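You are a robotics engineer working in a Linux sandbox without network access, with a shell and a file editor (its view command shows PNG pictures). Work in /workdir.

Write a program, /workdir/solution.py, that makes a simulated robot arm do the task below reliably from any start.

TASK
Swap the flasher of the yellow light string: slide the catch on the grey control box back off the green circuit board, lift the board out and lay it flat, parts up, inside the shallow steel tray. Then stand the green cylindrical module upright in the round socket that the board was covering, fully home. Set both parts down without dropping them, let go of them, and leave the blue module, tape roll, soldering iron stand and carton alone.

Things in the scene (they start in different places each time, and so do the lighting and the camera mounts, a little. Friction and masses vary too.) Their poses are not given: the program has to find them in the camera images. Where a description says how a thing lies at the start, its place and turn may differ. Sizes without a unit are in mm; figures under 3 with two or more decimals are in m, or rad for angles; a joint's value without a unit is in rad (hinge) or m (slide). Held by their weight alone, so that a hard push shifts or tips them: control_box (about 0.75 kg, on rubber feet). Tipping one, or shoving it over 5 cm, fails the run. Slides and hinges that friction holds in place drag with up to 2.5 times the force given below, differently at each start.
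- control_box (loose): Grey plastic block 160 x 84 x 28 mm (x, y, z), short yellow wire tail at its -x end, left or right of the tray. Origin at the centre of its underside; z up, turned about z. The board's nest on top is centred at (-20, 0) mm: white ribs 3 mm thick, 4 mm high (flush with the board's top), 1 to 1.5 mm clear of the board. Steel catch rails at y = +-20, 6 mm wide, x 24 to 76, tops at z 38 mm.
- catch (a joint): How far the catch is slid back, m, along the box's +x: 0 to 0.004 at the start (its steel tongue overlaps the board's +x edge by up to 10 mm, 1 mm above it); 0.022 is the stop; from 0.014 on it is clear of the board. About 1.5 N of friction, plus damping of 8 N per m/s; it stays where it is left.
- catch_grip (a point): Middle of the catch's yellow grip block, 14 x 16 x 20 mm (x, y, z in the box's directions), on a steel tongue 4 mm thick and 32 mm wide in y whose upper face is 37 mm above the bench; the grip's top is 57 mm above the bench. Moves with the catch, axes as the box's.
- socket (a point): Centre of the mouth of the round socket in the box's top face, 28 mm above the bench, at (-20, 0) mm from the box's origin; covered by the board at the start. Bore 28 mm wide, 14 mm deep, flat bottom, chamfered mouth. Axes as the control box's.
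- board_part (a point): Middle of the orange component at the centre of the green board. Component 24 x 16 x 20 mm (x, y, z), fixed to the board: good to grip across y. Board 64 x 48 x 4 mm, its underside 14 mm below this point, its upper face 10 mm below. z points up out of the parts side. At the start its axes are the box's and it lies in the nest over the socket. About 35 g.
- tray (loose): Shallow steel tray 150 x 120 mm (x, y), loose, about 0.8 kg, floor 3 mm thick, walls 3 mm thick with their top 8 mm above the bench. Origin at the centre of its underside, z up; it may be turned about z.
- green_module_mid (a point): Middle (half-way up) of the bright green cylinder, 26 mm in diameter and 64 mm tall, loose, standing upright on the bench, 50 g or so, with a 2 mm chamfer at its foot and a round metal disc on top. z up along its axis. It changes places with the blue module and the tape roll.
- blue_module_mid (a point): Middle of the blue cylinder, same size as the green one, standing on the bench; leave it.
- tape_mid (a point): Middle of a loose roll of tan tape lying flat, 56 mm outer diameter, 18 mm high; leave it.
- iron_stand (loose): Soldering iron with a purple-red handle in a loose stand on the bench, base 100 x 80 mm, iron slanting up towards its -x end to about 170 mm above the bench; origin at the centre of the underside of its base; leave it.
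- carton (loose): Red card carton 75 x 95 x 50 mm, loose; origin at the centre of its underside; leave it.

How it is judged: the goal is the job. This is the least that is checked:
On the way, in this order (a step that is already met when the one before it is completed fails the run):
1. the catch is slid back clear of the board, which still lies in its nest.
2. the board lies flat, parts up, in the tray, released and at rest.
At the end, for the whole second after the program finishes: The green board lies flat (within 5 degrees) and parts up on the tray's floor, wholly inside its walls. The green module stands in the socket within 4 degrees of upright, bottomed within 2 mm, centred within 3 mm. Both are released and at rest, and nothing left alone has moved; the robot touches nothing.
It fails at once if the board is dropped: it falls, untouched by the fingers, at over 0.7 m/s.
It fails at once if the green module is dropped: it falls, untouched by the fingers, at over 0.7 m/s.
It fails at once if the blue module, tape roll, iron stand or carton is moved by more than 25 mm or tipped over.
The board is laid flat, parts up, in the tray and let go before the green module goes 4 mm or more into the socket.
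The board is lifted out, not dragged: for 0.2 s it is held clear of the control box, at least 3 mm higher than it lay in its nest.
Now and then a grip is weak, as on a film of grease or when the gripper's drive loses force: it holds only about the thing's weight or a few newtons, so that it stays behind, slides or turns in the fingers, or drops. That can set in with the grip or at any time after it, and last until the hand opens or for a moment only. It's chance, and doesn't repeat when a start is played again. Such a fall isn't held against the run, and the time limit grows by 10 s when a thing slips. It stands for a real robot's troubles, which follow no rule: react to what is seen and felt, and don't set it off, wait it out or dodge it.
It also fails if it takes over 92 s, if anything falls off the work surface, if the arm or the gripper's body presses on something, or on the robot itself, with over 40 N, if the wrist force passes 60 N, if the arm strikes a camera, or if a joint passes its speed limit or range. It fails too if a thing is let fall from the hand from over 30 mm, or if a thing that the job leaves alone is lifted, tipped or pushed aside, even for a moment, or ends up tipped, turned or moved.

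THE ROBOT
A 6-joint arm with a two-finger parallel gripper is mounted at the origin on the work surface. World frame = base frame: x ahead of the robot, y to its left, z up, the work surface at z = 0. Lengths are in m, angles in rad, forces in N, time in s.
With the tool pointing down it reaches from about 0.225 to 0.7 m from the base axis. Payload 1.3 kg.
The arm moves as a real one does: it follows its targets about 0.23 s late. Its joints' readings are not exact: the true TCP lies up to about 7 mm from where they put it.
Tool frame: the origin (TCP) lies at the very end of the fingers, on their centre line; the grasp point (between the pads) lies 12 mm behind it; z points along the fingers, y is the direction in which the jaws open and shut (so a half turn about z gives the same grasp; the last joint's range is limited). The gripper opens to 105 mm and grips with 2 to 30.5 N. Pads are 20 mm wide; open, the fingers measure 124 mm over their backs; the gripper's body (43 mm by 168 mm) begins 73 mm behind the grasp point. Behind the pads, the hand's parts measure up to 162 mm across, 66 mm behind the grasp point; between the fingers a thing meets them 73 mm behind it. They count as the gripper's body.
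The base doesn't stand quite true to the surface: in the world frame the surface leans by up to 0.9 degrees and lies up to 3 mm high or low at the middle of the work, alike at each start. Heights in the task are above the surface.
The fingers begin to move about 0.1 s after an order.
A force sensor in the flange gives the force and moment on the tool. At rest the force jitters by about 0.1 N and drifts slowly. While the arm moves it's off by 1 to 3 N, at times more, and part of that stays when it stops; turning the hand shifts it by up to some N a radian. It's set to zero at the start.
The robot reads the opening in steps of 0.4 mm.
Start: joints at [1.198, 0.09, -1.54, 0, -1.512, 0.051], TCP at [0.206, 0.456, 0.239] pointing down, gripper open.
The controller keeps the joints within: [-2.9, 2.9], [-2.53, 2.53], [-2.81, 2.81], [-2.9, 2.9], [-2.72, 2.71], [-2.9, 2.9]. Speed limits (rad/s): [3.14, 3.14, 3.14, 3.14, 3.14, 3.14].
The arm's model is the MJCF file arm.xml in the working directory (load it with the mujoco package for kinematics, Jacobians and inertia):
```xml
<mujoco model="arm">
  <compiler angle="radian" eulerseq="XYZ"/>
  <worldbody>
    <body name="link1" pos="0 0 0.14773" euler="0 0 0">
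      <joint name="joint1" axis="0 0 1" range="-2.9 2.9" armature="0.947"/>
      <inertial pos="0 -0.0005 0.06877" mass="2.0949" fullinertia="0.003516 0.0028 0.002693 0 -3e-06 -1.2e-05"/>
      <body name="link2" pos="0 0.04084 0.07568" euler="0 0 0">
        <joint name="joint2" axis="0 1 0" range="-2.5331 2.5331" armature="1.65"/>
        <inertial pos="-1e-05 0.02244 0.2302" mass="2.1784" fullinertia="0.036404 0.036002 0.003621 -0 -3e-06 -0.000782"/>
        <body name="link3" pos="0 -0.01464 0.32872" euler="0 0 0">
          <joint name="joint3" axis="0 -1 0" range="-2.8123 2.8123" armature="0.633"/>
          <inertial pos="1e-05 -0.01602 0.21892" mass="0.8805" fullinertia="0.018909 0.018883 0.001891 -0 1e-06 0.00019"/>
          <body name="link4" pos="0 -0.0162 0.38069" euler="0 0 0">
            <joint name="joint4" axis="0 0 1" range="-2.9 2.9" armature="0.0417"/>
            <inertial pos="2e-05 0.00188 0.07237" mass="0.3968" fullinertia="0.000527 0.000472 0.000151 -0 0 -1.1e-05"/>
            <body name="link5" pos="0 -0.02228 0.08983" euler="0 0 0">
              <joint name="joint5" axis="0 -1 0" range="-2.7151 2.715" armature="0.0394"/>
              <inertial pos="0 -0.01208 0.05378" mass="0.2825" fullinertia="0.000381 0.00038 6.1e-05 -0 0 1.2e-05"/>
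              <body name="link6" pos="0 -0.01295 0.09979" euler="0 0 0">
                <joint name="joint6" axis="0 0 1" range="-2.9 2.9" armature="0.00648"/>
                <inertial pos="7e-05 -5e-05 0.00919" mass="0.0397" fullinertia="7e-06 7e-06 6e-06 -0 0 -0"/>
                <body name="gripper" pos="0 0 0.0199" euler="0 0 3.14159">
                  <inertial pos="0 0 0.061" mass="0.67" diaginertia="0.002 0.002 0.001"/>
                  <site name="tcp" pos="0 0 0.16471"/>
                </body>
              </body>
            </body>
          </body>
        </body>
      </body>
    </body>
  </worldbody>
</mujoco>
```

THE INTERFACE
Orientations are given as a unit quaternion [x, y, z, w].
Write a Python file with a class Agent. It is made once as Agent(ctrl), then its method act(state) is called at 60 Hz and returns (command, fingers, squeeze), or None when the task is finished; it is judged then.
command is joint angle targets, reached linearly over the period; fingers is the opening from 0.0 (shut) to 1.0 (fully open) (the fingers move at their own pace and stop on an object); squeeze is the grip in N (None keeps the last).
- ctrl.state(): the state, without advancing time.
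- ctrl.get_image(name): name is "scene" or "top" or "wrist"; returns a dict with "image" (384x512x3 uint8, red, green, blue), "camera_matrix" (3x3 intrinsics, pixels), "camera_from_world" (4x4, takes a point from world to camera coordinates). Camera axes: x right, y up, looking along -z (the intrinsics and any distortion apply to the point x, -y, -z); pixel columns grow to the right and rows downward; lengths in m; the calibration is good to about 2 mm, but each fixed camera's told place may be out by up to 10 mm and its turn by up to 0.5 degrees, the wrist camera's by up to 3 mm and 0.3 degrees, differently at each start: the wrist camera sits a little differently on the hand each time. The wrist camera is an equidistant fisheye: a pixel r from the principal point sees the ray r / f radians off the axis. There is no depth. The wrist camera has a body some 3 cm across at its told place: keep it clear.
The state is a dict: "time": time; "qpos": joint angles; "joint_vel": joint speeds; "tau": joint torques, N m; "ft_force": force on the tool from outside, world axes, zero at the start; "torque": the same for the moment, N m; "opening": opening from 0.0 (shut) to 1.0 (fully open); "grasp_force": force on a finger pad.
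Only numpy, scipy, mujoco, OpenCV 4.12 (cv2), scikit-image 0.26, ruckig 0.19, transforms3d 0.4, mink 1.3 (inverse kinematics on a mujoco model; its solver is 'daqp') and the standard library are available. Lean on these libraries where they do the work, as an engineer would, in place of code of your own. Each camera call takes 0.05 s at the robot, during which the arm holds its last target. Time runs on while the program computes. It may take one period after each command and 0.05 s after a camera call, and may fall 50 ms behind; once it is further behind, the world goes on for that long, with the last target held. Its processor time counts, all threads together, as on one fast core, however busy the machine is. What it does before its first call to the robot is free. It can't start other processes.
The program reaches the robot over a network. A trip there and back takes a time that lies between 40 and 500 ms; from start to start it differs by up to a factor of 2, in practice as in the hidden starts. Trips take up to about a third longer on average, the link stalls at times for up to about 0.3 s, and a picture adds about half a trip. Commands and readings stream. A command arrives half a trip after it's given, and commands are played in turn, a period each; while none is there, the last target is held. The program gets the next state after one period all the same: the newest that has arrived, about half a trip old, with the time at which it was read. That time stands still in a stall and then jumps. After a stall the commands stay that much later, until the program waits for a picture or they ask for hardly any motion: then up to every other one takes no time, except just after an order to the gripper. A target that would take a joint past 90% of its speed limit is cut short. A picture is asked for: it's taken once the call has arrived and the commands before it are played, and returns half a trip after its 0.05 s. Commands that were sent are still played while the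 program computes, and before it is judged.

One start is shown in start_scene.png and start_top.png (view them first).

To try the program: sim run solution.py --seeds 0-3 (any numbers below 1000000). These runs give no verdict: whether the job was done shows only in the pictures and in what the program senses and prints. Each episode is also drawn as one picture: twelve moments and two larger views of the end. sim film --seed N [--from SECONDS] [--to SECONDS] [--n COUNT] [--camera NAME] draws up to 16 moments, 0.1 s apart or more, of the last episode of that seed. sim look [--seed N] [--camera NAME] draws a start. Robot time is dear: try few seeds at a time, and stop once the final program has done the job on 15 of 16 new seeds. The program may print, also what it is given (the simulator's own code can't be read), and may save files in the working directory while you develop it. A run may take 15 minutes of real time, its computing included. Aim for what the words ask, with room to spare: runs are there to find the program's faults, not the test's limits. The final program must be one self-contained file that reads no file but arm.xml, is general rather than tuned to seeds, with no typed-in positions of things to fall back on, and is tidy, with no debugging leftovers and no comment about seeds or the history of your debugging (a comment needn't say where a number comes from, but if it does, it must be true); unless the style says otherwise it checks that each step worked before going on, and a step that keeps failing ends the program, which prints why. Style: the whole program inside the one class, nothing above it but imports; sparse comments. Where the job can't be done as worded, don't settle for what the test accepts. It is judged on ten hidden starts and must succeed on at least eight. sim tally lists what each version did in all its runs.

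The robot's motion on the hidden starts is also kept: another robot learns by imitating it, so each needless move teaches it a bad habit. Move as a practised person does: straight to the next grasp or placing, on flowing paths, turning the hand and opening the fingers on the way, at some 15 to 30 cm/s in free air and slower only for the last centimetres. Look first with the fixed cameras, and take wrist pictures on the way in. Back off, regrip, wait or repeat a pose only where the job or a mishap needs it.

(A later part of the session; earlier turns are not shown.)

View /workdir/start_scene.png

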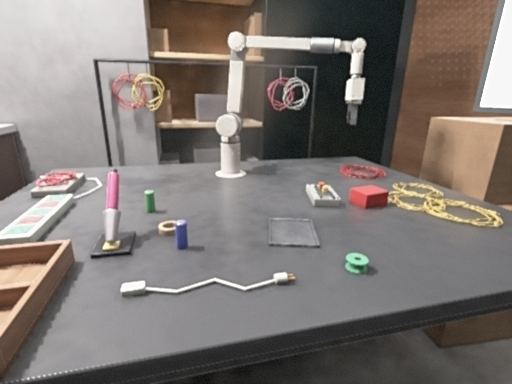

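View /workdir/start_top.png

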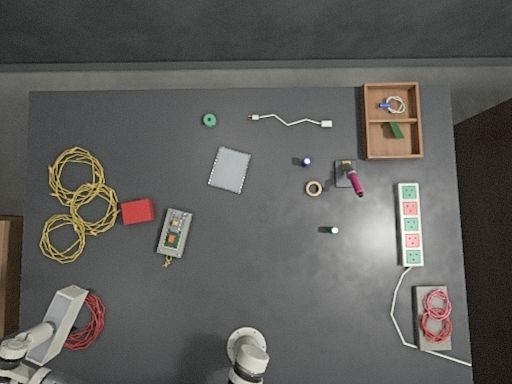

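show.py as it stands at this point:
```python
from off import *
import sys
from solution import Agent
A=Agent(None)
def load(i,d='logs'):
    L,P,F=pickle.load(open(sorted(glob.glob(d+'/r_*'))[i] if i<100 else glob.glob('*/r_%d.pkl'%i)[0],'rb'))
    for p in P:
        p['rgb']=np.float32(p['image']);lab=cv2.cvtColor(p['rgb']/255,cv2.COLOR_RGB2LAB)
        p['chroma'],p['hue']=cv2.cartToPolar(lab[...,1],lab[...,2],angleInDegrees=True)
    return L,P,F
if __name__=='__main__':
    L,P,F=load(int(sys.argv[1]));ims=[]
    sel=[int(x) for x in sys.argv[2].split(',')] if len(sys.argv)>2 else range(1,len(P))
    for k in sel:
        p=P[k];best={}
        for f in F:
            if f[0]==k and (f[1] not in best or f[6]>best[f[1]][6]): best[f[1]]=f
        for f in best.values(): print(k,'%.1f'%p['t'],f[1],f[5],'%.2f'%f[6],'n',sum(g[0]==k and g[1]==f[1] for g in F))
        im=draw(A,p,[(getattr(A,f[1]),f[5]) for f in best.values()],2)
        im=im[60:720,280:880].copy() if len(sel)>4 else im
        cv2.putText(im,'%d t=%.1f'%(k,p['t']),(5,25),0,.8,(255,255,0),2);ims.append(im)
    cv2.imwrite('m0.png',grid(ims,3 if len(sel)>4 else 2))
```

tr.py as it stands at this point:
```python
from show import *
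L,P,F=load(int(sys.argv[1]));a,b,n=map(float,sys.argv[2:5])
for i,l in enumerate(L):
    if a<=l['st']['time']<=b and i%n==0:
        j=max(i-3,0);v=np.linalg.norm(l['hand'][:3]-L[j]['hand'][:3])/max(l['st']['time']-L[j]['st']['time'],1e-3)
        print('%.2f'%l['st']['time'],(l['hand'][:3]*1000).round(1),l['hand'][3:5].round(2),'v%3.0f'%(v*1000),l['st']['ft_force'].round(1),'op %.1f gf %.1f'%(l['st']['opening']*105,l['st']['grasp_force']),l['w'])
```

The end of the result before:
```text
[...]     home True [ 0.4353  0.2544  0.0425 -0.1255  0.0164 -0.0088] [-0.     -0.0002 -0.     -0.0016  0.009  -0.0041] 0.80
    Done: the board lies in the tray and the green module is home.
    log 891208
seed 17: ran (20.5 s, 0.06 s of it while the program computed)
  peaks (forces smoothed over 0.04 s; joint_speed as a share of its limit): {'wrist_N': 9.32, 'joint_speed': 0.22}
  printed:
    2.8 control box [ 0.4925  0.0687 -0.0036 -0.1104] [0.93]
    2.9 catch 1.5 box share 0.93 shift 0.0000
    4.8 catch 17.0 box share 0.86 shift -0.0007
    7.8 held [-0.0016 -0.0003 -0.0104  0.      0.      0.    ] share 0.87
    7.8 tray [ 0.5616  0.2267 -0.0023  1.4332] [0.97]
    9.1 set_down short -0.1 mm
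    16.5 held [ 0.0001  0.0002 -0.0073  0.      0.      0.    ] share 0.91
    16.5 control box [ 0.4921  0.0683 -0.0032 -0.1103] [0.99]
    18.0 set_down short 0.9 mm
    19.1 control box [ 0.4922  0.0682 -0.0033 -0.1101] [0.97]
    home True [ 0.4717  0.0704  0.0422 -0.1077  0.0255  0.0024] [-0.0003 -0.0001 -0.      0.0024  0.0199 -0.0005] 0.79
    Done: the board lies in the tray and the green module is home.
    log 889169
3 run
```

```bash
cd /workdir; cat > t14.py <<'E'
from show import *
for fn in sorted(glob.glob('logs/r_*'))+sorted(glob.glob('old/r_*'))[-14:]:
    L,P,F=load(int(fn.split('_')[1][:-4]));o=[]
    for f in F:
        if f[1]=='box_edges':
            A.box=f[5];p=P[f[0]];p['eye']=f[7]
            try:o.append(float(run(A.find_catch(p))*1000))
            except Exception: o.append(None)
    print(o)
E
python t14.py; python tr.py 889169 0 20 6 | cut -c1-135
```

```text
[1.5, 17.0, 18.5, 18.5]
[3.5, 17.5, 18.000000000000004, 18.000000000000004]
[2.0, 17.5, 19.5, 19.5]
[2.0, 18.000000000000004, 20.5, 20.0, 20.0]
[3.5, 17.5, 19.5, 19.5, 19.5, 19.5, 19.5, 19.5]
[0.0, 20.0, 20.5, 20.0, 20.0, 20.5, 20.5, 20.5]
[3.0, 17.5, 19.0, 19.0, 19.0]
[2.5, 19.0, 21.0, 20.5, 20.5]
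[1.0, 18.000000000000004, 19.5, 19.5, 20.0, 20.0, 19.5, 20.0]
[2.5, 17.5, 19.0, 19.0, 19.0]
[3.5, 18.5]
[0.0, 19.5, 20.5, 20.0, 20.0, 20.0, 20.0, 20.0, 20.0, 20.0, 20.0, 20.0, 20.0, 20.0]
[3.0, 19.0, 19.5, 19.0, 19.5, 19.0, 19.5, 19.0, 19.5, 19.5, 19.0, 19.0, 19.0, 19.0, 19.0, 19.0, 19.0, 19.5, 19.0, 19.0, 19.0, 19.0]
[3.0, 18.000000000000004, 19.0, 19.5, 19.5]
[0.0, 18.5, 20.0, 20.0, 20.0]
[3.0, 18.000000000000004, 19.0, 19.0]
[4.0, 17.0, 17.0, 17.5, 17.5, 17.5, 17.5]
0.00 [205.3 455.2 237.2] [1.15 0.  ] v  0 [0. 0. 0.] op 105.0 gf 0.0 find_box/fit/fit
0.37 [205.3 455.2 237.2] [1.15 0.  ] v  0 [ 0.1 -0.3  0.1] op 105.0 gf 0.0 find_tray
0.47 [205.3 455.2 237.2] [1.15 0.  ] v  0 [ 0.1 -0.2  0.1] op 103.5 gf 0.0 find_tray
0.57 [205.4 455.1 237.2] [1.15 0.  ] v  1 [-0.2  0.1 -0.1] op 85.8 gf 0.0 find_tray
0.67 [207.4 452.8 236.6] [1.14 0.  ] v 45 [-0.4  0.3 -0.2] op 63.6 gf 0.0 find_tray
0.77 [213.5 445.6 234.2] [1.11 0.  ] v116 [0.4 0.4 0.1] op 47.0 gf 0.0 find_tray
0.87 [224.2 432.9 230.1] [1.07 0.  ] v189 [0.2 0.4 0.4] op 44.4 gf 0.0 find_tray
0.97 [238.4 416.2 224.8] [1.02 0.  ] v236 [0.9 0.2 0.2] op 44.0 gf 0.0 round_off/wait/tick
1.07 [254.5 397.2 218.8] [0.95 0.  ] v261 [0.3 0.8 0.4] op 44.0 gf 0.0 round_off/wait/tick
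1.17 [271.3 377.1 212.5] [0.89 0.  ] v272 [-0.4  1.3  0.8] op 44.0 gf 0.0 round_off/wait/tick
1.27 [288.5 356.5 206. ] [0.82 0.  ] v276 [ 0.1 -1.1  0.1] op 44.0 gf 0.0 round_off/wait/tick
1.37 [305.7 335.7 199.5] [0.75 0.  ] v278 [-0.1  0.1  0.6] op 44.0 gf 0.0 round_off/wait/tick
1.47 [323.  314.9 192.9] [0.68 0.  ] v279 [-0.2  0.7  0.1] op 44.0 gf 0.0 round_off/wait/tick
1.57 [340.2 294.  186.3] [0.61 0.  ] v279 [0.6 0.3 0.3] op 44.0 gf 0.0 round_off/wait/tick
1.67 [357.6 273.2 181.5] [ 0.54 -0.  ] v274 [0.9 0.7 0.3] op 44.0 gf 0.0 round_off/wait/tick
1.77 [375.1 252.5 176.6] [ 0.47 -0.01] v277 [ 0.9  0.5 -0.2] op 44.0 gf 0.0 round_off/wait/tick
1.87 [392.3 231.5 170. ] [ 0.41 -0.01] v280 [ 2.  -0.2  1.3] op 44.0 gf 0.0 round_off/wait/tick
1.97 [408.  209.7 161.4] [ 0.34 -0.  ] v283 [ 0.3 -0.9  0.3] op 44.0 gf 0.0 round_off/wait/tick
2.07 [424.7 188.6 154.1] [ 0.27 -0.  ] v278 [0.5 0.1 0.7] op 44.0 gf 0.0 round_off/wait/tick
2.17 [442.  167.8 147.7] [ 0.2 -0. ] v278 [ 1.5 -0.5  0.9] op 44.0 gf 0.0 round_off/wait/tick
2.27 [459.3 147.  141.3] [ 0.13 -0.  ] v278 [ 2.  -0.2 -0.1] op 44.0 gf 0.0 round_off/wait/tick
2.37 [476.4 126.3 134.9] [ 0.06 -0.  ] v274 [ 1.7  0.7 -0.4] op 44.0 gf 0.0 round_off/wait/tick
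2.47 [492.2 107.1 128.8] [-0. -0.] v248 [ 1.5 -0.1  0.2] op 44.0 gf 0.0 round_off/wait/tick
2.57 [504.9  91.4 122.4] [-0.05 -0.  ] v198 [ 3.  -1.2  1.7] op 44.0 gf 0.0 round_off/wait/tick
2.67 [513.6  81.1 114.6] [-0.09 -0.  ] v143 [ 1.2 -0.   1.3] op 44.0 gf 0.0 round_off/wait/tick
2.88 [521.   73.5  97.7] [-0.11 -0.  ] v 63 [ 2.1 -0.5  0.7] op 44.0 gf 0.0 open_catch/close/arrive/wait/tick
2.98 [522.7  72.9  94.1] [-0.12 -0.  ] v 36 [ 1.7 -0.4  0.7] op 44.0 gf 0.0 open_catch/close/arrive/wait/tick
3.08 [524.1  72.5  91.4] [-0.12 -0.  ] v 29 [ 1.9 -0.1  0.3] op 37.7 gf 0.0 open_catch/close/arrive/wait/tick
3.18 [525.2  71.1  87.8] [-0.12 -0.  ] v 47 [ 1.6 -0.1  0.7] op 36.2 gf 0.0 open_catch/close/arrive/wait/tick
3.28 [527.   68.6  81.2] [-0.12 -0.  ] v 81 [ 2.1 -0.7 -0.1] op 35.9 gf 0.0 open_catch/close/arrive/wait/tick
3.38 [529.4  66.6  71.8] [-0.11 -0.  ] v106 [ 1.6 -0.7  0.9] op 35.9 gf 0.0 open_catch/close/arrive/wait/tick
3.48 [529.7  65.4  60.1] [-0.11 -0.  ] v118 [ 2.4 -0.2  0.3] op 35.9 gf 0.0 open_catch/close/arrive/wait/tick
3.58 [529.3  64.8  50.6] [-0.11  0.  ] v 84 [ 1.9 -0.6  0.2] op 35.9 gf 0.0 open_catch/close/arrive/tick
3.68 [529.4  64.7  45.8] [-0.11  0.  ] v 38 [ 1.9 -0.2  0.4] op 35.9 gf 0.0 open_catch/close
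3.78 [529.8  64.7  44. ] [-0.11  0.  ] v 14 [ 2.2 -0.8  0.7] op 32.2 gf 0.0 open_catch/close
3.88 [530.   64.5  43.4] [-0.11 -0.  ] v  6 [ 1.9 -2.1  1.6] op 15.9 gf 14.0 open_catch/close
3.98 [530.   64.5  43.3] [-0.11 -0.  ] v  0 [ 0.9 -1.   2.4] op 15.9 gf 14.0 open_catch/arrive/wait/tick
4.08 [530.   64.5  43.3] [-0.11 -0.  ] v  0 [ 0.3 -1.1  3.1] op 15.9 gf 14.0 open_catch/arrive/wait/tick
4.18 [530.1  64.5  43.1] [-0.11 -0.  ] v  4 [-1.  -0.8  9.6] op 15.9 gf 14.0 open_catch/arrive/wait/tick
4.28 [532.4  64.3  43.1] [-0.11 -0.  ] v 30 [-1.7 -0.8  9.4] op 15.9 gf 14.0 open_catch/arrive/wait/tick
4.38 [536.5  63.8  43.1] [-0.11 -0.  ] v 45 [-2.  -0.7  9.6] op 15.9 gf 14.0 open_catch/arrive/wait/tick
4.48 [541.4  63.3  43.1] [-0.11 -0.  ] v 49 [-2.2 -1.4  8.8] op 15.9 gf 14.0 open_catch/arrive/tick
4.58 [545.1  62.9  43.1] [-0.11 -0.  ] v 32 [-2.  -0.9  8.8] op 15.9 gf 14.0 open_catch/arrive/tick
4.79 [547.8  62.6  43.1] [-0.11 -0.  ] v  6 [-2.2 -1.3  8.4] op 15.9 gf 14.0 open_catch/release
4.89 [547.9  62.5  42.6] [-0.11 -0.  ] v 10 [ 2.9 -0.7  0.6] op 17.4 gf 0.0 open_catch/release
4.99 [547.3  62.3  40.8] [-0.11  0.  ] v 18 [ 1.4 -0.7 -0.1] op 32.2 gf 0.0 move_board/wait/tick
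5.09 [547.2  62.2  40.4] [-0.11  0.  ] v  1 [ 1.6 -0.6  0.5] op 35.5 gf 0.0 move_board/wait/tick
5.19 [547.2  62.2  40.4] [-0.11  0.  ] v  0 [ 1.6 -0.6  0.5] op 35.9 gf 0.0 move_board/wait/tick
5.29 [543.8  61.8  40.2] [-0.11  0.  ] v 51 [ 2.3 -1.   0.3] op 35.9 gf 0.0 move_board/wait/tick
5.39 [533.7  62.4  40.8] [-0.11  0.  ] v117 [ 2.2 -0.3  1.1] op 35.9 gf 0.0 move_board/lay_board/pick/close/arrive/wait/tick
5.49 [518.9  64.1  41.8] [-0.11  0.  ] v158 [ 2.8 -0.7  0.3] op 35.9 gf 0.0 move_board/lay_board/pick/close/arrive/wait/tick
5.59 [502.6  66.   42.6] [-0.11  0.  ] v162 [ 1.8 -0.7  1. ] op 35.9 gf 0.0 move_board/lay_board/pick/close/arrive/wait/tick
5.69 [489.3  67.6  41.7] [-0.11  0.  ] v123 [ 1.1 -0.2  0.5] op 35.9 gf 0.0 move_board/lay_board/pick/close/arrive/wait/tick
5.79 [481.1  68.5  38.8] [-0.11  0.  ] v 77 [ 1.5 -0.4  0.2] op 35.9 gf 0.0 move_board/lay_board/pick/close/arrive/tick
5.89 [476.9  69.2  36.2] [-0.11  0.  ] v 40 [ 2.6 -0.3  0.4] op 35.9 gf 0.0 move_board/lay_board/pick/close
5.99 [475.3  69.8  35.1] [-0.11  0.  ] v 16 [ 2.6 -0.7  0.8] op 32.2 gf 0.0 move_board/lay_board/pick/close
6.09 [474.7  70.1  34.8] [-0.11  0.  ] v  6 [ 1.9 -0.2  1. ] op 15.9 gf 14.0 move_board/lay_board/pick/close
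6.19 [474.5  70.3  34.8] [-0.11 -0.  ] v  3 [ 2.2 -0.3  1.1] op 15.9 gf 14.0 move_board/lay_board/pick
6.29 [474.3  70.5  34.8] [-0.11 -0.  ] v  2 [ 1.8 -0.6  1.1] op 15.9 gf 14.0 move_board/lay_board/pick
6.39 [474.2  70.5  35. ] [-0.11 -0.  ] v  4 [ 1.9 -0.4 -0.1] op 15.9 gf 14.0 move_board/lay_board/carry/tick
6.49 [473.7  70.4  37.6] [-0.11 -0.  ] v 36 [ 6.  -1.4 -1.1] op 15.9 gf 14.0 move_board/lay_board/carry/round_off/wait/tick
6.59 [470.9  69.9  44. ] [-0.11  0.01] v 78 [ 2.  -0.4 -0.9] op 15.9 gf 14.0 move_board/lay_board/carry/round_off/wait/tick
6.69 [472.1  70.6  55.5] [-0.11  0.  ] v126 [ 0.6 -1.2 -1.2] op 15.9 gf 14.0 move_board/lay_board/carry/round_off/wait/tick
6.79 [475.5  74.1  66.9] [-0.11  0.  ] v121 [ 1.3 -0.9 -0.2] op 15.9 gf 14.0 move_board/lay_board/carry/round_off/wait/tick
6.89 [481.4  82.6  76.1] [-0.11 -0.01] v152 [ 0.9 -1.9 -0. ] op 15.9 gf 14.0 move_board/lay_board/carry/round_off/wait/tick
6.99 [490.1  97.   80.6] [-0.11 -0.01] v186 [ 1.8 -1.2 -0.6] op 15.9 gf 14.0 move_board/lay_board/carry/round_off/wait/tick
7.09 [501.  116.3  82.2] [-0.11 -0.01] v233 [ 0.5 -1.2 -0.1] op 15.9 gf 14.0 move_board/lay_board/carry/round_off/wait/tick
7.19 [513.4 138.4  83. ] [-0.11 -0.01] v260 [ 0.8 -1.8  0.1] op 15.9 gf 14.0 move_board/lay_board/carry/round_off/wait/tick
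7.29 [526.5 161.9  83.5] [-0.11 -0.01] v269 [ 2.  -0.4 -0.4] op 15.9 gf 14.0 move_board/lay_board/carry/round_off/wait/tick
7.39 [538.9 184.5  83.7] [-0.11 -0.01] v252 [ 2.8 -0.5  0.2] op 15.9 gf 14.0 move_board/lay_board/carry/round_off/wait/tick
7.49 [549.2 203.5  82.5] [-0.11 -0.01] v202 [2.3 0.5 0.1] op 15.9 gf 14.0 move_board/lay_board/carry/round_off/wait/tick
7.59 [555.9 216.5  78.6] [-0.11 -0.01] v135 [ 2.3 -0.5 -0.2] op 15.9 gf 14.0 move_board/lay_board/carry/round_off/wait/tick
7.81 [559.6 225.8  61.9] [-0.11 -0.  ] v 75 [ 1.9 -0.5 -0.6] op 15.9 gf 14.0 move_board/lay_board/set_down/set_down/tick
7.91 [560.2 226.7  57.2] [-0.11  0.  ] v 43 [ 2.  -0.5  0.4] op 15.9 gf 14.0 move_board/lay_board/set_down/set_down/tick
8.01 [560.8 227.2  53.8] [-0.11 -0.  ] v 32 [ 1.6 -1.4  0.4] op 15.9 gf 14.0 move_board/lay_board/set_down/set_down/tick
8.11 [561.5 227.5  50.6] [-0.11 -0.  ] v 35 [ 1.9 -0.8  0.6] op 15.9 gf 14.0 move_board/lay_board/set_down/set_down/tick
8.21 [562.7 228.1  45.8] [-0.11 -0.  ] v 56 [ 1.9 -0.9  0.5] op 15.9 gf 14.0 move_board/lay_board/set_down/set_down/tick
8.31 [564.5 228.9  39.4] [-0.11 -0.  ] v 69 [ 2.1 -0.8  0.6] op 15.9 gf 14.0 move_board/lay_board/set_down/set_down/tick
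8.41 [564.8 229.   30.9] [-0.11 -0.  ] v 92 [ 2.3 -0.6 -0.5] op 15.9 gf 14.0 move_board/lay_board/set_down/set_down/tick
8.51 [563.7 228.3  22.4] [-0.11 -0.  ] v 80 [ 1.5 -0.6 -0. ] op 15.9 gf 14.0 move_board/lay_board/set_down/set_down/tick
8.61 [563.3 227.6  17.5] [-0.11 -0.  ] v 40 [ 1.8 -0.8  0.2] op 15.9 gf 14.0 move_board/lay_board/set_down/set_down/tick
8.71 [563.4 227.3  15.2] [-0.11 -0.  ] v 19 [ 2.4 -0.3 -0.2] op 15.9 gf 14.0 move_board/lay_board/set_down/set_down/tick
8.81 [563.5 227.1  13.9] [-0.11 -0.  ] v 13 [ 2.  -0.2  0.3] op 15.9 gf 14.0 move_board/lay_board/set_down/set_down/tick
8.91 [563.5 227.   12.7] [-0.11 -0.  ] v 12 [ 1.9 -0.4  0.1] op 15.9 gf 14.0 move_board/lay_board/set_down/set_down/tick
9.01 [563.4 226.9  11.6] [-0.11 -0.  ] v 11 [ 2.2 -0.7 -0.2] op 15.9 gf 14.0 move_board/lay_board/set_down/set_down/tick
9.11 [563.5 227.   11. ] [-0.11 -0.  ] v  4 [ 1.6 -1.3  3.3] op 15.9 gf 14.0 move_board/lay_board/set_down/set_down/tick
9.21 [564.  227.1  10.9] [-0.11 -0.  ] v  5 [ 1.1 -0.6  5.7] op 15.9 gf 14.0 move_board/lay_board/release
9.31 [563.7 227.   10.3] [-0.11 -0.  ] v 15 [ 1.7 -0.7  0.1] op 19.6 gf 0.0 move_board/lay_board/rise/wait/tick
9.41 [563.3 226.9   9.6] [-0.11 -0.  ] v  3 [ 2.2 -0.5  0.6] op 35.9 gf 0.0 move_board/lay_board/rise/wait/tick
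9.51 [563.1 226.8   9.6] [-0.11  0.  ] v  5 [ 1.5 -0.4  0.6] op 39.6 gf 0.0 move_board/lay_board/rise/wait/tick
9.61 [562.2 226.4   9.6] [-0.11  0.  ] v 13 [ 2.  -0.7  0.2] op 39.9 gf 0.0 move_board/lay_board/rise/wait/tick
9.71 [560.  225.4  11.5] [-0.11  0.01] v 43 [ 2.1 -1.1 -0.9] op 39.9 gf 0.0 move_board/lay_board/rise/wait/tick
9.81 [559.6 225.2  22.8] [-0.11  0.01] v141 [ 1.5 -0.9 -0.6] op 39.9 gf 0.0 move_board/lay_board/rise/wait/tick
9.91 [561.5 226.1  42.2] [-0.11  0.01] v206 [ 2.2 -1.   0.4] op 39.9 gf 0.0 move_board/lay_board/rise/wait/tick
10.12 [563.2 226.8  83. ] [-0.11  0.  ] v183 [ 1.6 -0.5  0.3] op 39.9 gf 0.0 move_module/module_grasp/best_pose
10.22 [563.3 226.9  93.4] [-0.11  0.  ] v 87 [ 1.9 -0.3  0.3] op 39.9 gf 0.0 move_module/approach/round_off/wait/tick
10.32 [563.  226.7  99.7] [-0.11  0.  ] v 57 [ 1.8 -0.5 -0.1] op 47.7 gf 0.0 move_module/approach/round_off/wait/tick
10.43 [562.9 226.2 103.7] [-0.11  0.  ] v 36 [ 1.7 -0.7  0. ] op 51.4 gf 0.0 move_module/approach/round_off/wait/tick
10.53 [563.4 223.6 107.7] [-0.11 -0.  ] v 55 [ 2.1 -0.5  0.4] op 51.8 gf 0.0 move_module/approach/round_off/wait/tick
10.62 [560.  214.6 109. ] [-0.11 -0.  ] v117 [ 1.9  0.7 -0.1] op 52.1 gf 0.0 move_module/approach/round_off/wait/tick
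10.72 [554.  198.6 108.9] [-0.11 -0.  ] v186 [2.5 0.6 0.9] op 52.1 gf 0.0 move_module/approach/round_off/wait/tick
10.82 [546.7 177.3 109.3] [-0.11 -0.  ] v236 [1.5 0.3 1. ] op 52.1 gf 0.0 move_module/approach/round_off/wait/tick
10.93 [538.3 153.1 109.8] [-0.11 -0.  ] v261 [ 1.6 -0.1  1. ] op 52.1 gf 0.0 move_module/approach/round_off/wait/tick
11.03 [529.4 127.6 110.2] [-0.11 -0.  ] v273 [2.4 0.6 0.1] op 52.1 gf 0.0 move_module/approach/round_off/wait/tick
11.12 [520.1 101.6 110.5] [-0.11 -0.  ] v277 [ 3.  -0.  -0.4] op 52.1 gf 0.0 move_module/approach/round_off/wait/tick
11.22 [510.8  75.3 110.8] [-0.11 -0.  ] v279 [ 1.6 -0.8  0.3] op 52.1 gf 0.0 move_module/approach/round_off/wait/tick
11.32 [501.3  49.  111.1] [-0.11 -0.  ] v280 [ 2.9 -0.9  0.9] op 52.1 gf 0.0 move_module/approach/round_off/wait/tick
11.43 [491.9  22.6 111.4] [-0.11 -0.  ] v280 [ 2.  -1.3  0.1] op 52.1 gf 0.0 move_module/approach/round_off/wait/tick
11.53 [482.4  -3.7 111.6] [-0.11 -0.  ] v280 [1.5 0.1 0.4] op 52.1 gf 0.0 move_module/approach/round_off/wait/tick
11.62 [472.9 -30.  111.9] [-0.11 -0.  ] v280 [ 0.8 -1.8  0.3] op 52.1 gf 0.0 move_module/approach/round_off/wait/tick
11.72 [463.4 -56.4 112.1] [-0.11 -0.  ] v280 [ 2.1 -1.4  0.2] op 52.1 gf 0.0 move_module/approach/round_off/wait/tick
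11.82 [454.  -82.7 112.4] [-0.11 -0.  ] v280 [ 2.3 -0.6 -0.5] op 52.1 gf 0.0 move_module/approach/round_off/wait/tick
11.93 [ 444.5 -109.   112.7] [-0.11 -0.  ] v280 [2.1 0.6 0.2] op 52.1 gf 0.0 move_module/approach/round_off/wait/tick
12.03 [ 435.2 -135.3  112.9] [-0.11 -0.  ] v280 [ 1.9 -0.8  0.9] op 52.1 gf 0.0 move_module/approach/round_off/wait/tick
12.12 [ 425.8 -161.7  113.2] [-0.11 -0.  ] v280 [ 3.6 -1.   0.6] op 52.1 gf 0.0 move_module/approach/round_off/wait/tick
12.22 [ 415.1 -187.5  113.2] [-0.11 -0.  ] v279 [ 2.4 -0.8 -0.4] op 52.1 gf 0.0 move_module/approach/round_off/wait/tick
12.32 [ 405.5 -212.9  114.2] [-0.11 -0.  ] v268 [ 3.2 -0.5  0.2] op 52.1 gf 0.0 move_module/approach/round_off/wait/tick
12.43 [ 397.2 -235.6  114.5] [-0.11 -0.01] v230 [ 1.6 -1.2 -0.1] op 52.1 gf 0.0 move_module/approach/round_off/wait/tick
12.53 [ 390.4 -252.5  112.4] [-0.11 -0.  ] v168 [ 1.9 -0.5  1. ] op 52.1 gf 0.0 move_module/approach/round_off/wait/tick
12.74 [ 385.3 -268.9   99.9] [-0.11 -0.  ] v 68 [ 2.  -0.3  0.5] op 52.1 gf 0.0 move_module/seat_module/module_grasp/best_pose
12.84 [ 385.5 -271.2   96.2] [-0.11 -0.  ] v 39 [ 2.5 -0.7  0.6] op 52.1 gf 0.0 move_module/seat_module/pick/close/arrive/wait/tick
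12.94 [ 385.4 -272.    92.5] [-0.11 -0.  ] v 39 [ 1.8 -0.4  0.5] op 52.1 gf 0.0 move_module/seat_module/pick/close/arrive/wait/tick
13.04 [ 385.2 -272.6   88.7] [-0.11 -0.  ] v 39 [ 2.3 -0.4  1.5] op 52.1 gf 0.0 move_module/seat_module/pick/close/arrive/wait/tick
13.14 [ 386.  -273.9   83.3] [-0.11 -0.  ] v 65 [ 2.2 -1.   1.4] op 52.1 gf 0.0 move_module/seat_module/pick/close/arrive/wait/tick
13.24 [ 386.4 -274.8   73.8] [-0.11 -0.  ] v104 [ 2.  -1.   1.2] op 52.1 gf 0.0 move_module/seat_module/pick/close/arrive/wait/tick
13.34 [ 386.3 -275.1   61.6] [-0.11 -0.  ] v126 [ 2.3 -0.4  0.2] op 52.1 gf 0.0 move_module/seat_module/pick/close/arrive/wait/tick
13.44 [ 385.9 -275.    49.2] [-0.11  0.  ] v120 [ 1.4 -0.4  0.8] op 52.1 gf 0.0 move_module/seat_module/pick/close/arrive/wait/tick
13.54 [ 385.6 -274.9   40.1] [-0.11  0.  ] v 80 [ 1.2 -0.9  0.5] op 52.1 gf 0.0 move_module/seat_module/pick/close
13.64 [ 385.7 -275.    35.5] [-0.11  0.  ] v 36 [ 1.6 -0.4  0.3] op 52.1 gf 0.0 move_module/seat_module/pick/close
13.74 [ 386.1 -275.2   33.8] [-0.11  0.  ] v 14 [ 1.9 -0.6  0.5] op 45.9 gf 0.0 move_module/seat_module/pick/close
13.84 [ 386.2 -275.3   33.1] [-0.11 -0.  ] v  6 [ 1.6 -0.8  1.5] op 25.9 gf 11.2 move_module/seat_module/pick/close
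13.94 [ 386.4 -275.4   33.1] [-0.11 -0.  ] v  2 [ 1.2 -0.7  1.8] op 25.5 gf 14.0 move_module/seat_module/pick
14.04 [ 386.6 -275.5   33.1] [-0.11 -0.  ] v  1 [ 0.8 -0.6  1.9] op 25.5 gf 14.0 move_module/seat_module/pick
14.14 [ 386.6 -275.5   33.1] [-0.11 -0.  ] v  0 [ 0.8 -0.4  1.7] op 25.5 gf 14.0 move_module/seat_module/pick
14.24 [ 385.2 -274.7   33.1] [-0.11  0.  ] v 28 [ 1.8 -1.2  0.5] op 25.5 gf 14.0 move_module/seat_module/carry/tick
14.34 [ 382.2 -272.7   37.4] [-0.11  0.01] v 73 [ 2.  -0.6 -1.9] op 25.5 gf 14.0 move_module/seat_module/carry/tick
14.44 [ 382.9 -273.2   51.9] [-0.11  0.01] v167 [ 2.  -0.8 -1.1] op 25.5 gf 14.0 move_module/seat_module/carry/round_off/wait/tick
14.54 [ 384.1 -274.    70. ] [-0.11  0.01] v182 [ 1.6 -1.7 -1.2] op 25.5 gf 14.0 move_module/seat_module/carry/round_off/wait/tick
14.64 [ 384.6 -274.3   87.1] [-0.11  0.01] v165 [ 2.9 -1.  -0.4] op 25.5 gf 14.0 move_module/seat_module/carry/round_off/wait/tick
14.74 [ 385.1 -272.7  100.4] [-0.11  0.  ] v124 [ 2.  -1.1 -0.9] op 25.5 gf 14.0 move_module/seat_module/carry/round_off/wait/tick
14.79 [ 386.2 -269.7  105.1] [-0.11  0.  ] v  0 [ 1.2 -1.5 -1.2] op 25.5 gf 14.0 move_module/seat_module/carry/round_off/wait/tick
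14.94 [ 394.1 -251.6  115.2] [-0.11 -0.  ] v148 [ 1.  -0.6 -0.1] op 25.5 gf 14.0 move_module/seat_module/carry/round_off/wait/tick
15.04 [ 396.8 -239.3  116.6] [-0.11 -0.  ] v114 [ 2.  -1.3 -0.5] op 25.5 gf 14.0 move_module/seat_module/carry/round_off/wait/tick
15.14 [ 399.8 -225.4  116.5] [-0.11 -0.  ] v159 [ 2.2 -1.5 -0.1] op 25.5 gf 14.0 move_module/seat_module/carry/round_off/wait/tick
15.24 [ 405.  -205.3  116.6] [-0.11 -0.  ] v221 [ 1.5 -0.8  0.7] op 25.5 gf 14.0 move_module/seat_module/carry/round_off/wait/tick
15.34 [ 411.4 -181.4  116.8] [-0.11 -0.  ] v255 [ 2.  -1.1 -0.3] op 25.5 gf 14.0 move_module/seat_module/carry/round_off/wait/tick
15.44 [ 418.2 -155.6  116.9] [-0.11 -0.  ] v269 [ 1.9 -1.2  0.4] op 25.5 gf 14.0 move_module/seat_module/carry/round_off/wait/tick
15.54 [ 425.  -129.1  117. ] [-0.11 -0.  ] v275 [ 1.7 -0.5 -0. ] op 25.5 gf 14.0 move_module/seat_module/carry/round_off/wait/tick
15.64 [ 431.9 -102.2  117. ] [-0.11 -0.  ] v278 [ 1.8 -1.1 -0.5] op 25.5 gf 14.0 move_module/seat_module/carry/round_off/wait/tick
15.74 [437.4 -75.1 117. ] [-0.11 -0.  ] v277 [ 2.  -0.4  0.3] op 25.5 gf 14.0 move_module/seat_module/carry/round_off/wait/tick
15.84 [443.6 -48.1 117.5] [-0.11 -0.  ] v278 [ 2.5 -0.5 -0.4] op 25.5 gf 14.0 move_module/seat_module/carry/round_off/wait/tick
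15.94 [450.5 -21.1 117.8] [-0.11 -0.  ] v278 [ 1.8 -0.6 -0.8] op 25.5 gf 14.0 move_module/seat_module/carry/round_off/wait/tick
16.04 [457.2   5.4 117.9] [-0.11 -0.  ] v271 [ 2.  -1.3 -0.7] op 25.5 gf 14.0 move_module/seat_module/carry/round_off/wait/tick
16.14 [463.1  29.4 117.8] [-0.11 -0.  ] v237 [ 2.2 -0.3 -0.3] op 25.5 gf 14.0 move_module/seat_module/carry/round_off/wait/tick
16.48 [472.6  66.9 102. ] [-0.11 -0.  ] v114 [ 2.6 -0.5 -0.4] op 25.5 gf 14.0 move_module/seat_module/find_held/find_held/tick
16.57 [474.1  68.9  97.7] [-0.11 -0.  ] v 42 [ 1.  -0.1  0. ] op 25.5 gf 14.0 move_module/seat_module/set_down/set_down/wait/tick
16.68 [475.4  69.9  94.7] [-0.11 -0.  ] v 33 [ 2.3 -0.7  0.6] op 25.5 gf 14.0 move_module/seat_module/set_down/set_down/wait/tick
16.77 [474.9  70.2  91.1] [-0.11 -0.  ] v 38 [ 2.  -0.7  0.2] op 25.5 gf 14.0 move_module/seat_module/set_down/set_down/tick
16.88 [473.8  70.2  86.9] [-0.11 -0.  ] v 45 [ 1.6 -0.7  0.2] op 25.5 gf 14.0 move_module/seat_module/set_down/set_down/tick
16.98 [473.2  70.2  81.3] [-0.11 -0.  ] v 61 [ 1.9 -0.1  0.9] op 25.5 gf 14.0 move_module/seat_module/set_down/set_down/tick
17.07 [472.5  70.2  74.6] [-0.11 -0.  ] v 66 [ 1.2 -0.2 -0. ] op 25.5 gf 14.0 move_module/seat_module/set_down/set_down/tick
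17.18 [472.1  70.2  69.2] [-0.11  0.  ] v 50 [ 1.8 -0.3  0.1] op 25.5 gf 14.0 move_module/seat_module/set_down/set_down/tick
17.27 [472.2  70.2  65.3] [-0.11  0.  ] v 37 [ 2.  -0.5 -0.2] op 25.5 gf 14.0 move_module/seat_module/set_down/set_down/tick
17.38 [472.3  70.2  62. ] [-0.11 -0.  ] v 32 [ 2.5 -0.2 -0.1] op 25.5 gf 14.0 move_module/seat_module/set_down/set_down/tick
17.48 [472.4  70.2  58.9] [-0.11 -0.  ] v 31 [ 2.1 -0.6  0.2] op 25.5 gf 14.0 move_module/seat_module/set_down/set_down/tick
17.57 [472.3  70.2  56.1] [-0.11 -0.  ] v 26 [ 1.6 -0.5  0.1] op 25.5 gf 14.0 move_module/seat_module/set_down/set_down/tick
17.68 [472.3  70.2  54.3] [-0.11 -0.  ] v 16 [1.4 0.1 0. ] op 25.5 gf 14.0 move_module/seat_module/set_down/set_down/tick
17.77 [472.3  70.2  53.1] [-0.11 -0.  ] v 12 [2.8 0.1 0.4] op 25.5 gf 14.0 move_module/seat_module/set_down/set_down/tick
17.88 [472.3  70.2  52. ] [-0.11 -0.  ] v 10 [ 1.6 -0.3  0.4] op 25.5 gf 14.0 move_module/seat_module/set_down/set_down/tick
17.98 [472.3  70.2  51.1] [-0.11 -0.  ] v  9 [ 1.6 -0.4  2.4] op 25.5 gf 14.0 move_module/seat_module/set_down/set_down/tick
18.07 [472.7  70.3  51. ] [-0.11 -0.  ] v  4 [ 0.6 -0.7  5.1] op 25.5 gf 14.0 move_module/seat_module/let_go/release
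18.18 [473.   70.4  51. ] [-0.11 -0.  ] v  1 [ 1.1 -0.8  5.4] op 25.9 gf 3.5 move_module/seat_module/let_go/release
18.27 [472.2  70.3  49.9] [-0.11 -0.  ] v  9 [ 1.7 -0.7  0.8] op 41.0 gf 0.0 move_module/seat_module/let_go/wait/tick
18.38 [472.1  70.2  49.9] [-0.11 -0.  ] v  2 [ 2.1 -0.5  0.6] op 47.0 gf 0.0 move_module/seat_module/let_go/wait/tick
18.48 [471.4  70.1  49.9] [-0.11  0.  ] v 10 [ 1.7 -0.9  0.6] op 48.1 gf 0.0 move_module/seat_module/let_go/wait/tick
18.57 [468.9  69.6  50.5] [-0.11  0.01] v 32 [ 1.9 -0.5 -0. ] op 48.1 gf 0.0 move_module/seat_module/let_go/wait/tick
18.68 [468.3  69.5  58.9] [-0.11  0.01] v111 [ 1.5 -1.4  0.1] op 48.1 gf 0.0 move_module/seat_module/let_go/wait/tick
18.77 [470.3  69.9  75. ] [-0.11  0.01] v173 [ 1.4 -0.5  0.4] op 48.1 gf 0.0 move_module/seat_module/let_go/wait/tick
18.88 [471.4  70.1  91.7] [-0.11  0.  ] v162 [ 2.1 -0.5 -0.5] op 48.1 gf 0.0 move_module/seat_module/let_go/wait/tick
19.09 [472.2  70.3 114.5] [-0.11  0.  ] v 94 [ 1.6 -0.9 -0.3] op 48.1 gf 0.0 move_module/is_home/is_home/sight_box/sight/sight/fit/fit
```

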